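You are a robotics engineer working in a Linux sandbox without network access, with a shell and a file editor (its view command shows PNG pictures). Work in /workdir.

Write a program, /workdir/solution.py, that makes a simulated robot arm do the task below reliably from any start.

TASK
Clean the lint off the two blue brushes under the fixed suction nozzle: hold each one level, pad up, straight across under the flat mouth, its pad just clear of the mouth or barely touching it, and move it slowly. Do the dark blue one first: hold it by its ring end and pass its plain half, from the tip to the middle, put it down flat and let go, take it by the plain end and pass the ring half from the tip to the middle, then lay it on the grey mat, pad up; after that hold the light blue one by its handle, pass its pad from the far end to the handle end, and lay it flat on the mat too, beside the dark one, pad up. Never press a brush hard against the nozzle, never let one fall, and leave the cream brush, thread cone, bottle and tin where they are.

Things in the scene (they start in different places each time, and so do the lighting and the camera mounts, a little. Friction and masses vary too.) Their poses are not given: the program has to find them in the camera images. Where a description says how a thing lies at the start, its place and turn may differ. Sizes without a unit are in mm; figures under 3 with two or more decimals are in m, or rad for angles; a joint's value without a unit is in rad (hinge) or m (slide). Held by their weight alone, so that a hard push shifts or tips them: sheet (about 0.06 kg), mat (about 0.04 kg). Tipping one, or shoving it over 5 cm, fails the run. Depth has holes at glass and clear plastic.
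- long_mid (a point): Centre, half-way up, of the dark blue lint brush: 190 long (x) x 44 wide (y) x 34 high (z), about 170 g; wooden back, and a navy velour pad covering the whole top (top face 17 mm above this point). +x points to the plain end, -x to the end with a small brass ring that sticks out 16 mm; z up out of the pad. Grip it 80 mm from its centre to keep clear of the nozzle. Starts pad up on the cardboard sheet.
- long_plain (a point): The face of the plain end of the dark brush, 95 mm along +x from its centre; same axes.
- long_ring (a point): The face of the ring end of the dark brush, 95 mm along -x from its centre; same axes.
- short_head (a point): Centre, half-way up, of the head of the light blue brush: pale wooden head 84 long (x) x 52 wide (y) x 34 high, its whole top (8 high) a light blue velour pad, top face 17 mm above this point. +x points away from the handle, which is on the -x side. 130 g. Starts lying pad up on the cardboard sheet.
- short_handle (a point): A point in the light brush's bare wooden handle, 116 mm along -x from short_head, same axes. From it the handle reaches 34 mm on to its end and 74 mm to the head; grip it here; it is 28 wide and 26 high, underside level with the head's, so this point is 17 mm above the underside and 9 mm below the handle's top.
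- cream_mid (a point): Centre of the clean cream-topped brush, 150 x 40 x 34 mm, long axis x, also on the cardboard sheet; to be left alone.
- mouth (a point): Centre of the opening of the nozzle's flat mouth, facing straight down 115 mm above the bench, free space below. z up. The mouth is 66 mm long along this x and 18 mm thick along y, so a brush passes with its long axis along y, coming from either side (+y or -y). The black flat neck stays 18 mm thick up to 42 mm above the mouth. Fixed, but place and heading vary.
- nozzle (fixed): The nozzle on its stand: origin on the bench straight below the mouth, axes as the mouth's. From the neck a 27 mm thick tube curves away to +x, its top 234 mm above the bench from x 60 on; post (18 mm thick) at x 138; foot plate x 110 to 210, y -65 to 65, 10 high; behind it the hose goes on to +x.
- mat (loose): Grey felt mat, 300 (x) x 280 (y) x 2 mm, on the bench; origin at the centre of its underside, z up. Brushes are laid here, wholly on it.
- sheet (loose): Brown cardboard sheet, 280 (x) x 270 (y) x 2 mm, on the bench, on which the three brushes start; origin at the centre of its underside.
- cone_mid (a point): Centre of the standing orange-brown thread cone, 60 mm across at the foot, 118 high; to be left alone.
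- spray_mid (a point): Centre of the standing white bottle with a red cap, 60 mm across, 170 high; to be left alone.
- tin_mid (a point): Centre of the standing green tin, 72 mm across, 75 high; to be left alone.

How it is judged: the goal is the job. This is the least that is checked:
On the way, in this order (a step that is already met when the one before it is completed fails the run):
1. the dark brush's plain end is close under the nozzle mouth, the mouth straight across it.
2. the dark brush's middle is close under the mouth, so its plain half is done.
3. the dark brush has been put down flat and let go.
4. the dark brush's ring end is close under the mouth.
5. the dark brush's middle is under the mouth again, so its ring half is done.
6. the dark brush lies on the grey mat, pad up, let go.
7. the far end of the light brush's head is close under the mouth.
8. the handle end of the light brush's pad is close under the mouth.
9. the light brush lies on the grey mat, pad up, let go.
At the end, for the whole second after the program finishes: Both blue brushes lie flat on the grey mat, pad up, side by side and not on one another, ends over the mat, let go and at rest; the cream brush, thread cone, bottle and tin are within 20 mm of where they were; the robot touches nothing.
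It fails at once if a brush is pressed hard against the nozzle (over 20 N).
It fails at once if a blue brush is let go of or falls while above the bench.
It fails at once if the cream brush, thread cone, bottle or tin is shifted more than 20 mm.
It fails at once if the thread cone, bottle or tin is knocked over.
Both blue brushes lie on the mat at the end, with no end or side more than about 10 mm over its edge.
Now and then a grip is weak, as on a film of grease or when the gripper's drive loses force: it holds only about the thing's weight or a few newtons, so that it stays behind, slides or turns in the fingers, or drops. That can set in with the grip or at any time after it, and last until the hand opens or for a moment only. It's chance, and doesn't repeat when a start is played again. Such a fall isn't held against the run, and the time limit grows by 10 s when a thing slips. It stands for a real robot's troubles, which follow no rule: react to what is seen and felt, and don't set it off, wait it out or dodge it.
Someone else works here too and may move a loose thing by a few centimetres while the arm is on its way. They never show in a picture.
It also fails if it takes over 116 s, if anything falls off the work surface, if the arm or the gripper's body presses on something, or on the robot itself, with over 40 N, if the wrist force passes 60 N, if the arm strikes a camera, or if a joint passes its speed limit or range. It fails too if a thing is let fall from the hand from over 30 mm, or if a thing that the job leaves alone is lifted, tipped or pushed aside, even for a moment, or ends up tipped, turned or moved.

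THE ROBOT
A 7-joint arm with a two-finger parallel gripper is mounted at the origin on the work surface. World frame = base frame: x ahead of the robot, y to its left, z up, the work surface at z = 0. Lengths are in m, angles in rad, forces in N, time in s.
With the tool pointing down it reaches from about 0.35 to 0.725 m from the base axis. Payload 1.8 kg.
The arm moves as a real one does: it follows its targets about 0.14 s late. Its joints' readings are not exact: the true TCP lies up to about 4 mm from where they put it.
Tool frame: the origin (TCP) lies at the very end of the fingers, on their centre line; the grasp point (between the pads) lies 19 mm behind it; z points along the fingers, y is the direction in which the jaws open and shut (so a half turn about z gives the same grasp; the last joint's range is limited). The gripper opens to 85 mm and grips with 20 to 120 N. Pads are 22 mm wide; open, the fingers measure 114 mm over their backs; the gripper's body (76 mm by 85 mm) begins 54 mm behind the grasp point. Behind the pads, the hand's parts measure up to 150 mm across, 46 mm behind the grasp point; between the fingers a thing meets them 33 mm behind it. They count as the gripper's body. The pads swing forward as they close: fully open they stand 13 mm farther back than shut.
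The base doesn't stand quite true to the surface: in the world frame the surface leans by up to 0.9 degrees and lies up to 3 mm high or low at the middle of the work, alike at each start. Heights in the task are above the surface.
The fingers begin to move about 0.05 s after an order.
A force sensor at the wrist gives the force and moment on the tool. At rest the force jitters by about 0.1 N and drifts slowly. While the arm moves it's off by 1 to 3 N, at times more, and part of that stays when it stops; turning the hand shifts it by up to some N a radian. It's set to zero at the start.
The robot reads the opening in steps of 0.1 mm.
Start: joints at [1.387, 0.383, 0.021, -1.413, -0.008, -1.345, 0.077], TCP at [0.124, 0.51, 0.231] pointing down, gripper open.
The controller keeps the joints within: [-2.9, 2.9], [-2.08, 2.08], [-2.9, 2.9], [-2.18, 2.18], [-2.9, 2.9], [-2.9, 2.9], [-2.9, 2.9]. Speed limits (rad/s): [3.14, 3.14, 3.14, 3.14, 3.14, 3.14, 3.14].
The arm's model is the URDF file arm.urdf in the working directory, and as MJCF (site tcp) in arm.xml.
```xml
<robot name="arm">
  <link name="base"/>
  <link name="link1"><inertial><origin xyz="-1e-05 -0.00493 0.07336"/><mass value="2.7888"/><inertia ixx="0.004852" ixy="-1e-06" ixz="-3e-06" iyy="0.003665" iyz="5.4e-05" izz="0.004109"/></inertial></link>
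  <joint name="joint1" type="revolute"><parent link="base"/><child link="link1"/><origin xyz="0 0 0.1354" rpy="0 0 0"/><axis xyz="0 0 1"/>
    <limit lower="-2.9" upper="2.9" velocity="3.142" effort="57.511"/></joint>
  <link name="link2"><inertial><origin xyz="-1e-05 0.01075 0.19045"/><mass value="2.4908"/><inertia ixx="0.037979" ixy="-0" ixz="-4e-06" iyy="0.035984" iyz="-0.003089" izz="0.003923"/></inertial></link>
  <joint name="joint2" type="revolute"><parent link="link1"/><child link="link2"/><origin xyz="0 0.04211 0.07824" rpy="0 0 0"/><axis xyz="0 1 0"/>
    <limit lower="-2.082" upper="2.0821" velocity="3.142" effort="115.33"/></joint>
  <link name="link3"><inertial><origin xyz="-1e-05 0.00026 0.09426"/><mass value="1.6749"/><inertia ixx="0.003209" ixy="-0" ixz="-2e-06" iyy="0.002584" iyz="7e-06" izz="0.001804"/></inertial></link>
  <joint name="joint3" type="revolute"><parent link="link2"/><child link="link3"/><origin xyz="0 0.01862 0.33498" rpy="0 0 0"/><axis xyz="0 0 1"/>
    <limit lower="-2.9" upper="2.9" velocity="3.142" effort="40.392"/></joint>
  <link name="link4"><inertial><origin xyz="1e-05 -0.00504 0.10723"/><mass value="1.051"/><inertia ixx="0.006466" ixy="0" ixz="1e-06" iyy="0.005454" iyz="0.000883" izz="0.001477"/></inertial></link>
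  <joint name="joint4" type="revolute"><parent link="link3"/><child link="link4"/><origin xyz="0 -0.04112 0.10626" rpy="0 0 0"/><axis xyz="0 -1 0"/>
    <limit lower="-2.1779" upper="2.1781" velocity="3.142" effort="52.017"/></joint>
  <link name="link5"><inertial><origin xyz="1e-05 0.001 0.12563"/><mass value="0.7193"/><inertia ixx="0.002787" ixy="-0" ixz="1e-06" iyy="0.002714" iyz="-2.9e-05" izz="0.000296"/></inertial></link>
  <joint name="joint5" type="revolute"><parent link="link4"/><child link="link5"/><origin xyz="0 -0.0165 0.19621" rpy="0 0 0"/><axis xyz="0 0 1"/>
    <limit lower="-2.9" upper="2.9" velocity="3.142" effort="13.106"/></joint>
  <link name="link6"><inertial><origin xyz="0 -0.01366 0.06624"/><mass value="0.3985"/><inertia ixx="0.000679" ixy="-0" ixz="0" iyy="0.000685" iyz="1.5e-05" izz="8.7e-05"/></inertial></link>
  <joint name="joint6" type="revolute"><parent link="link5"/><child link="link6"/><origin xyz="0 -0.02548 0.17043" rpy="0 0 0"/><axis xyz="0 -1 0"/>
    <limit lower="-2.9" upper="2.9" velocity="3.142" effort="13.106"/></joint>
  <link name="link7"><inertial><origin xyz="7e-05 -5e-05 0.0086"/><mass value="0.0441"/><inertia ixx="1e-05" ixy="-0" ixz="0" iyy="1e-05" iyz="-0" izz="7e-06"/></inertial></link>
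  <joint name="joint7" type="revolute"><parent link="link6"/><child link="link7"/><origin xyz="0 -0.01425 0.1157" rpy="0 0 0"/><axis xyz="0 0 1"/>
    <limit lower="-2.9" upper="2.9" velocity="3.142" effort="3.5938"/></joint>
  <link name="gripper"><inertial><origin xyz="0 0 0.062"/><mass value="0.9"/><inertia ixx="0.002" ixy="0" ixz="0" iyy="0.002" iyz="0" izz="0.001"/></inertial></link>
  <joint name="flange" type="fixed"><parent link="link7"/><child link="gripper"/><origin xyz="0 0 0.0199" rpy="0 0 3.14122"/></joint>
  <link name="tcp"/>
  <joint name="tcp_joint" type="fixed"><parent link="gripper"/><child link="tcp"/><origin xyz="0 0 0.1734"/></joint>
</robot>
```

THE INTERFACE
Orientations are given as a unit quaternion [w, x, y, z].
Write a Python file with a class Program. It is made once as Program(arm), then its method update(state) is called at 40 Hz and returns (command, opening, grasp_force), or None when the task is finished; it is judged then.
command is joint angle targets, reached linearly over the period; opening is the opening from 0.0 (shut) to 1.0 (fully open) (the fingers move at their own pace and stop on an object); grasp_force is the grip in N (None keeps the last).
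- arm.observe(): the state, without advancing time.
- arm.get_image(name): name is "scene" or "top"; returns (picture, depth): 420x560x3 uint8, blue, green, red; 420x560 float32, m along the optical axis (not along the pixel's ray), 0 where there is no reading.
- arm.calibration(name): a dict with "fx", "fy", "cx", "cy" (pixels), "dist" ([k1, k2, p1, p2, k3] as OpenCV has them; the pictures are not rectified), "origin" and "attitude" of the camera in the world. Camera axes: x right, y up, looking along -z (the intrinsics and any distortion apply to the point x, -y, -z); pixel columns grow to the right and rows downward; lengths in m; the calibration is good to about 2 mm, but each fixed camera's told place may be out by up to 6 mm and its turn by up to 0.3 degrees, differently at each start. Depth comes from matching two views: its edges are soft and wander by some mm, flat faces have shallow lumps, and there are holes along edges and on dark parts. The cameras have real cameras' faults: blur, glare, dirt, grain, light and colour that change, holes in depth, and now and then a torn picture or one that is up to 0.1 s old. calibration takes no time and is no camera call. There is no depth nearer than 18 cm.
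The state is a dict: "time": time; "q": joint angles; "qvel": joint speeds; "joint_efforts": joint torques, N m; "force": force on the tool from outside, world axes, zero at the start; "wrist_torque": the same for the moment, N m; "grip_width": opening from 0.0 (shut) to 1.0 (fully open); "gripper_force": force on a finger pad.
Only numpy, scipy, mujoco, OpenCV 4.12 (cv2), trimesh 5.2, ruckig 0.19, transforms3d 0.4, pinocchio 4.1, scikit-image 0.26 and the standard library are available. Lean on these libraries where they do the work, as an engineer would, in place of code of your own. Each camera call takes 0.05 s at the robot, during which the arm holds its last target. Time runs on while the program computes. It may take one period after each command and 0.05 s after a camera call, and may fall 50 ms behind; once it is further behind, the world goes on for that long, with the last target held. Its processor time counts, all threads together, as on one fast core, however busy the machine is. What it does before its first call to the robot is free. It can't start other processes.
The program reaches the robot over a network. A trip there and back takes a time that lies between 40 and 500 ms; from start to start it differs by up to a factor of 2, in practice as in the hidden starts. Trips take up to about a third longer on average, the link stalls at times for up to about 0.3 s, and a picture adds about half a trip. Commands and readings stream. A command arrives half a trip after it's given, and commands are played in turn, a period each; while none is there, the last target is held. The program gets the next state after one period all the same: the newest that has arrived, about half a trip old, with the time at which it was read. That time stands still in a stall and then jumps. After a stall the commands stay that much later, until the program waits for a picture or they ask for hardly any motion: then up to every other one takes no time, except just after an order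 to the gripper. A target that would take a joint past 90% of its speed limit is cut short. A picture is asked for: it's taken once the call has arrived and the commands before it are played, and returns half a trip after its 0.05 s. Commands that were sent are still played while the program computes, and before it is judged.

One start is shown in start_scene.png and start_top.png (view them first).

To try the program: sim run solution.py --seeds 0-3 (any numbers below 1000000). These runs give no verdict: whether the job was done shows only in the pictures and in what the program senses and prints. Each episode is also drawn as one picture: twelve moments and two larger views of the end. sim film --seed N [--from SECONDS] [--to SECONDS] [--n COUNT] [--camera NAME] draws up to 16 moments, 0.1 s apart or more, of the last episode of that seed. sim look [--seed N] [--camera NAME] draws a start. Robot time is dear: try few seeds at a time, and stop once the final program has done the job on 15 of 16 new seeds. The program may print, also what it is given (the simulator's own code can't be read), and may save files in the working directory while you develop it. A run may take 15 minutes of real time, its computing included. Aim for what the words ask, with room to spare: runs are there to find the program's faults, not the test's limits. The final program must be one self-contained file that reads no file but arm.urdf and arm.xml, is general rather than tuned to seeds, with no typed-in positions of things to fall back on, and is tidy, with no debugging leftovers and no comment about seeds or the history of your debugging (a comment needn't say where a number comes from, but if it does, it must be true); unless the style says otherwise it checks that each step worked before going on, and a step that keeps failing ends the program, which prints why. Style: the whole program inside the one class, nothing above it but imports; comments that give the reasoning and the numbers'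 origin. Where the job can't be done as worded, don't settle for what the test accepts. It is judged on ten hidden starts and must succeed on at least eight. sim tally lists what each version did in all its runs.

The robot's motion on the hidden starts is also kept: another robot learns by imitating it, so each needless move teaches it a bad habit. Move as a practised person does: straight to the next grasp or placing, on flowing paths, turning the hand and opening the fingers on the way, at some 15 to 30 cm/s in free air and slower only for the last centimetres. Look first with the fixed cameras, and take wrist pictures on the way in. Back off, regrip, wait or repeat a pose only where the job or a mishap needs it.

View /workdir/start_scene.png

View /workdir/start_top.png

```bash
cd /workdir; ls -la; cat arm.xml; sim --help; sim run --help; sim look --help; sim film --help; nproc; python -V
```

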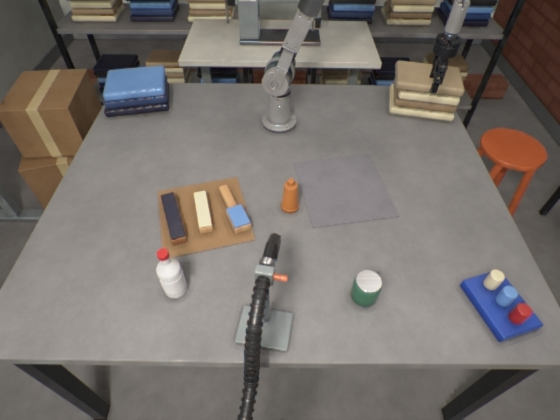

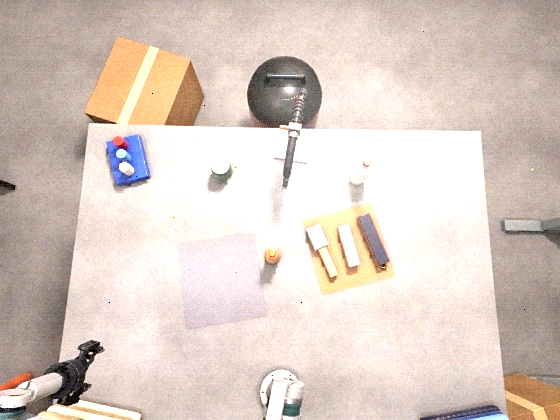

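```text
total 660
drwxr-xr-x  3 agent agent   4096 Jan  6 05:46 .
drwxr-xr-x 23 root  root    4096 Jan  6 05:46 ..
-rw-r--r--  1 agent agent   3451 Jan  1  1970 arm.urdf
-rw-r--r--  1 agent agent   2390 Jan  1  1970 arm.xml
drwxr-xr-x  2 agent agent   4096 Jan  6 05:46 pics
-rw-r--r--  1 agent agent 259036 Jan  1  1970 start_scene.png
-rw-r--r--  1 agent agent 392905 Jan  1  1970 start_top.png
<mujoco model="arm">
  <compiler angle="radian" eulerseq="XYZ"/>
  <worldbody>
    <body name="link1" pos="0 0 0.1354" euler="0 0 0">
      <joint name="joint1" axis="0 0 1" range="-2.9 2.9" armature="0.254"/>
      <inertial pos="-1e-05 -0.00493 0.07336" mass="2.7888" fullinertia="0.004852 0.003665 0.004109 -1e-06 -3e-06 5.4e-05"/>
      <body name="link2" pos="0 0.04211 0.07824" euler="0 0 0">
        <joint name="joint2" axis="0 1 0" range="-2.082 2.0821" armature="0.477"/>
        <inertial pos="-1e-05 0.01075 0.19045" mass="2.4908" fullinertia="0.037979 0.035984 0.003923 -0 -4e-06 -0.003089"/>
        <body name="link3" pos="0 0.01862 0.33498" euler="0 0 0">
          <joint name="joint3" axis="0 0 1" range="-2.9 2.9" armature="0.111"/>
          <inertial pos="-1e-05 0.00026 0.09426" mass="1.6749" fullinertia="0.003209 0.002584 0.001804 -0 -2e-06 7e-06"/>
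          <body name="link4" pos="0 -0.04112 0.10626" euler="0 0 0">
            <joint name="joint4" axis="0 -1 0" range="-2.1779 2.1781" armature="0.12"/>
            <inertial pos="1e-05 -0.00504 0.10723" mass="1.051" fullinertia="0.006466 0.005454 0.001477 0 1e-06 0.000883"/>
            <body name="link5" pos="0 -0.0165 0.19621" euler="0 0 0">
              <joint name="joint5" axis="0 0 1" range="-2.9 2.9" armature="0.0252"/>
              <inertial pos="1e-05 0.001 0.12563" mass="0.7193" fullinertia="0.002787 0.002714 0.000296 -0 1e-06 -2.9e-05"/>
              <body name="link6" pos="0 -0.02548 0.17043" euler="0 0 0">
                <joint name="joint6" axis="0 -1 0" range="-2.9 2.9" armature="0.0246"/>
                <inertial pos="0 -0.01366 0.06624" mass="0.3985" fullinertia="0.000679 0.000685 8.7e-05 -0 0 1.5e-05"/>
                <body name="link7" pos="0 -0.01425 0.1157" euler="0 0 0">
                  <joint name="joint7" axis="0 0 1" range="-2.9 2.9" armature="0.00252"/>
                  <inertial pos="7e-05 -5e-05 0.0086" mass="0.0441" fullinertia="1e-05 1e-05 7e-06 -0 0 -0"/>
                  <body name="gripper" pos="0 0 0.0199" euler="0 0 3.14122">
                    <inertial pos="0 0 0.062" mass="0.9" diaginertia="0.002 0.002 0.001"/>
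                    <site name="tcp" pos="0 0 0.1734"/>
                  </body>
                </body>
              </body>
            </body>
          </body>
        </body>
      </body>
    </body>
  </worldbody>
</mujoco>usage: sim [-h] {run,look,film,tally} ...

positional arguments:
  {run,look,film,tally}

options:
  -h, --help            show this help message and exit
usage: sim run [-h] [--seeds SEEDS] [--film] program

positional arguments:
  program

options:
  -h, --help     show this help message and exit
  --seeds SEEDS
  --film
usage: sim look [-h] [--seed SEED] [--camera CAMERA]

options:
  -h, --help       show this help message and exit
  --seed SEED
  --camera CAMERA
usage: sim film [-h] [--seed SEED] [--from START] [--to STOP] [--n N]
                [--camera CAMERA]

options:
  -h, --help       show this help message and exit
  --seed SEED
  --from START
  --to STOP
  --n N
  --camera CAMERA
4
Python 3.13.15
```

```bash
cd /workdir; for s in 1 2 3; do sim look --seed $s; done; sim look --seed 1 --camera top; ls pics; sim tally
```

```text
picture: /workdir/pics/look_1.png
picture: /workdir/pics/look_2.png
picture: /workdir/pics/look_3.png
picture: /workdir/pics/look_4.png
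look_1.png
look_2.png
look_3.png
look_4.png
no runs yet
```

View /workdir/pics/look_1.png

View /workdir/pics/look_2.png

View /workdir/pics/look_3.png

View /workdir/pics/look_4.png

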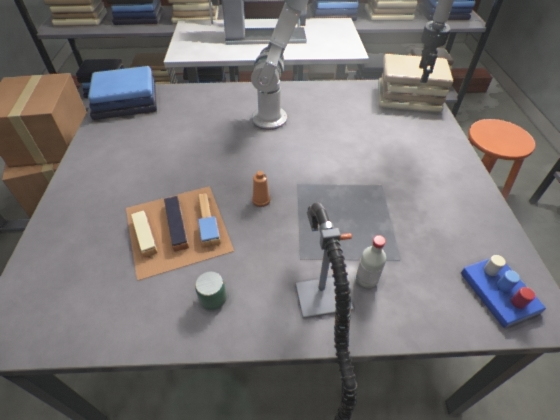

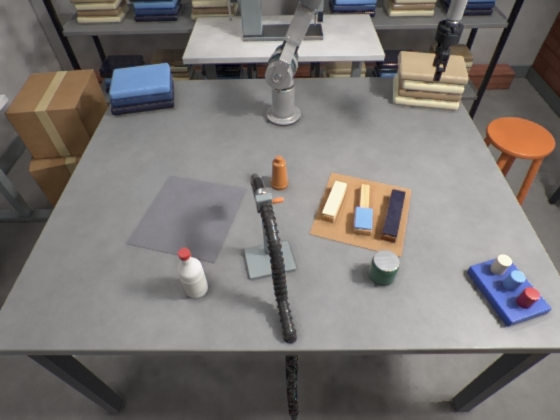

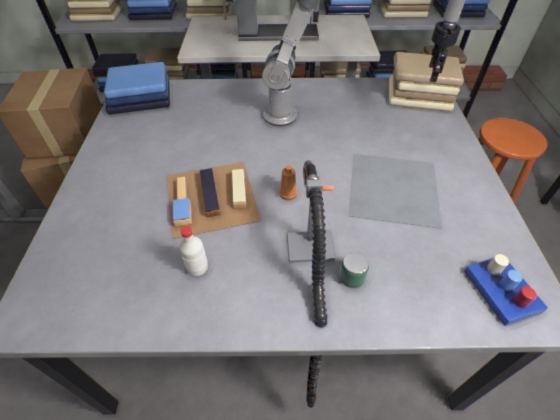

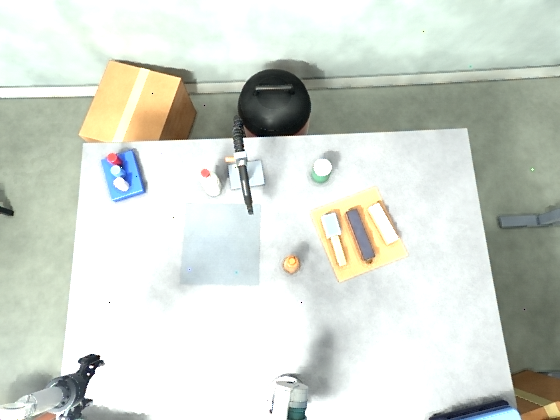

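```bash
cd /workdir; mkdir -p data dev; cat > dev/capture.py <<'E'
import numpy as np, pickle, time, os
class Program:
    def __init__(s, arm):
        s.arm=arm
    def update(s, st):
        d={'cal':{n:s.arm.calibration(n) for n in('scene','top')},'scene':[],'top':[],'st':st}
        for i in range(5):
            for n in('scene','top'):
                d[n].append(s.arm.get_image(n)); print(n, s.arm.observe()['time'])
        k=len(os.listdir('/workdir/data'))
        f='/workdir/data/c_%d.pkl'%int(abs(d['cal']['top']['origin'][0])*1e7)
        pickle.dump(d,open(f,'wb')); print(f, d['cal'], st)
        return None
E
time sim run dev/capture.py --seeds 0-3; ls data pics
```

```text
seed 0: ran (4.61 s)
  peaks (forces smoothed over 0.04 s; joint_speed as a share of its limit): {'wrist_N': 0.46, 'joint_speed': 0.01}
  printed:
    scene 0.225
    top 0.575
    scene 0.875
    top 1.2083
    scene 1.525
    top 1.8833
    scene 2.2417
    top 2.5667
    scene 2.8667
    top 3.1917
    /workdir/data/c_3025699.pkl {'scene': {'fx': 379.5575, 'fy': 379.12, 'cx': 279.01875, 'cy': 208.51999999999998, 'dist': array([-0.05472,  0.0615 ,  0.0004 ,  0.00075, -0.02051]), 'origin': array([1.2560673 , 0.00189197, 0.92122862]), 'attitude': array([0.66466968, 0.2438178 , 0.2408014 , 0.66391399])}, 'top': {'fx': 351.3125, 'fy': 351.3125, 'cx': 279.84999999999997, 'cy': 224.02500000000003, 'dist': array([0.0427, 0.    , 0.    , 0.    , 0.    ]), 'origin': array([ 0.30256993, -0.00329306,  1.2520687 ]), 'attitude': array([-0.69383448, -0.07897973,  0.08074565,  0.71122152])}} {'time': 0.0, 'q': array([ 1.3845943 ,  0.38334842,  0.02545977, -1.41372863,  0.00237441,
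           -1.34512771,  0.07735517]), 'qvel': array([-2.53154378e-03, -8.91796838e-04, -2.59597172e-03,  1.87196496e-03,
           -2.69919572e-02,  1.18423190e-03,  6.99594889e-05]), 'joint_efforts': array([ 3.81181203e-01, -2.24219330e+01, -6.18638255e-01,  1.06750917e+01,
           -3.53279437e-01, -5.64316374e-02,  1.58256306e-02]), 'force': array([0., 0., 0.]), 'wrist_torque': array([-0.00285796, -0.00184863, -0.00429883]), 'gripper_force': 0.0, 'grip_width': 1.0001405152224825}
seed 1: ran (4.58 s)
  peaks (forces smoothed over 0.04 s; joint_speed as a share of its limit): {'wrist_N': 0.46, 'joint_speed': 0.01}
  printed:
    scene 0.2417
    top 0.525
    scene 0.825
    top 1.15
    scene 1.5083
    top 1.8167
    scene 2.1583
    top 2.5
    scene 2.8583
    top 3.1917
    /workdir/data/c_2847424.pkl {'scene': {'fx': 379.5575, 'fy': 379.12, 'cx': 279.01875, 'cy': 208.51999999999998, 'dist': array([-0.05472,  0.0615 ,  0.0004 ,  0.00075, -0.02051]), 'origin': array([ 1.25944984, -0.0196114 ,  0.88295169]), 'attitude': array([0.67533286, 0.25632142, 0.24170224, 0.64792352])}, 'top': {'fx': 351.3125, 'fy': 351.3125, 'cx': 279.84999999999997, 'cy': 224.02500000000003, 'dist': array([0.0427, 0.    , 0.    , 0.    , 0.    ]), 'origin': array([0.28474247, 0.00732839, 1.27283176]), 'attitude': array([-0.68808264, -0.08367374,  0.08135461,  0.71618602])}} {'time': 0.0, 'q': array([ 1.38461811,  0.38337024,  0.02542657, -1.41375233,  0.00238113,
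           -1.34506473,  0.07730811]), 'qvel': array([-0.00238317, -0.00051498, -0.00066016,  0.00274973, -0.02686459,
            0.00041406,  0.00036065]), 'joint_efforts': array([ 3.83484555e-01, -2.24047939e+01, -6.10398852e-01,  1.06954939e+01,
           -3.38012120e-01, -4.98490119e-02,  1.55572780e-02]), 'force': array([0., 0., 0.]), 'wrist_torque': array([ 0.00424213, -0.00970579,  0.00287156]), 'gripper_force': 0.0, 'grip_width': 1.0001405152224825}
seed 2: ran (4.14 s)
  peaks (forces smoothed over 0.04 s; joint_speed as a share of its limit): {'wrist_N': 0.46, 'joint_speed': 0.01}
  printed:
    scene 0.2583
    top 0.5167
    scene 0.8
    top 1.1083
    scene 1.3667
    top 1.6417
    scene 1.9333
    top 2.1917
    scene 2.4917
    top 2.7667
    /workdir/data/c_2960892.pkl {'scene': {'fx': 379.5575, 'fy': 379.12, 'cx': 279.01875, 'cy': 208.51999999999998, 'dist': array([-0.05472,  0.0615 ,  0.0004 ,  0.00075, -0.02051]), 'origin': array([1.27559219, 0.00801595, 0.90728198]), 'attitude': array([0.664618  , 0.23895775, 0.25047928, 0.66214971])}, 'top': {'fx': 351.3125, 'fy': 351.3125, 'cx': 279.84999999999997, 'cy': 224.02500000000003, 'dist': array([0.0427, 0.    , 0.    , 0.    , 0.    ]), 'origin': array([0.29608921, 0.02429627, 1.27827655]), 'attitude': array([-0.66659295, -0.07620061,  0.08658122,  0.73644484])}} {'time': 0.0, 'q': array([ 1.38465016,  0.38337105,  0.02544188, -1.41373085,  0.00235523,
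           -1.34504563,  0.07732398]), 'qvel': array([-8.84406270e-04, -1.10154828e-04, -1.14760948e-03,  1.13226061e-03,
           -2.69898473e-02, -1.03653227e-04,  4.70070225e-05]), 'joint_efforts': array([ 3.80872006e-01, -2.24205257e+01, -6.36014632e-01,  1.06749047e+01,
           -3.48583991e-01, -5.52684293e-02, -2.71304493e-03]), 'force': array([0., 0., 0.]), 'wrist_torque': array([ 0.00106836,  0.00557373, -0.00303566]), 'gripper_force': 0.0, 'grip_width': 1.0001405152224825}
seed 3: ran (4.09 s)
  peaks (forces smoothed over 0.04 s; joint_speed as a share of its limit): {'wrist_N': 0.46, 'joint_speed': 0.01}
  printed:
    scene 0.2083
    top 0.4583
    scene 0.775
    top 1.0417
    scene 1.3
    top 1.5833
    scene 1.8417
    top 2.15
    scene 2.4167
    top 2.7167
    /workdir/data/c_3091031.pkl {'scene': {'fx': 379.5575, 'fy': 379.12, 'cx': 279.01875, 'cy': 208.51999999999998, 'dist': array([-0.05472,  0.0615 ,  0.0004 ,  0.00075, -0.02051]), 'origin': array([ 1.27479624, -0.00742177,  0.90858088]), 'attitude': array([0.66742584, 0.24260946, 0.24566661, 0.65979642])}, 'top': {'fx': 351.3125, 'fy': 351.3125, 'cx': 279.84999999999997, 'cy': 224.02500000000003, 'dist': array([0.0427, 0.    , 0.    , 0.    , 0.    ]), 'origin': array([0.3091031 , 0.00750042, 1.27942632]), 'attitude': array([ 0.71153926,  0.0725445 , -0.06891996, -0.69548488])}} {'time': 0.0, 'q': array([ 1.38462707,  0.38336677,  0.0254181 , -1.41373355,  0.00241318,
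           -1.34507728,  0.07733148]), 'qvel': array([-1.41403428e-03,  9.00964237e-05, -1.95589731e-03,  1.36850071e-03,
           -2.74814203e-02, -9.73467814e-04, -8.53098197e-05]), 'joint_efforts': array([ 3.98272688e-01, -2.24132067e+01, -6.27066483e-01,  1.06592524e+01,
           -3.49029577e-01, -4.53204499e-02,  1.91342871e-02]), 'force': array([0., 0., 0.]), 'wrist_torque': array([-0.00282332, -0.00392492, -0.00600189]), 'gripper_force': 0.0, 'grip_width': 1.0001405152224825}
4 run
data:
c_2847424.pkl
c_2960892.pkl
c_3025699.pkl
c_3091031.pkl

pics:
look_1.png
look_2.png
look_3.png
look_4.png

real	0m11.121s
user	0m0.027s
sys	0m0.004s
```

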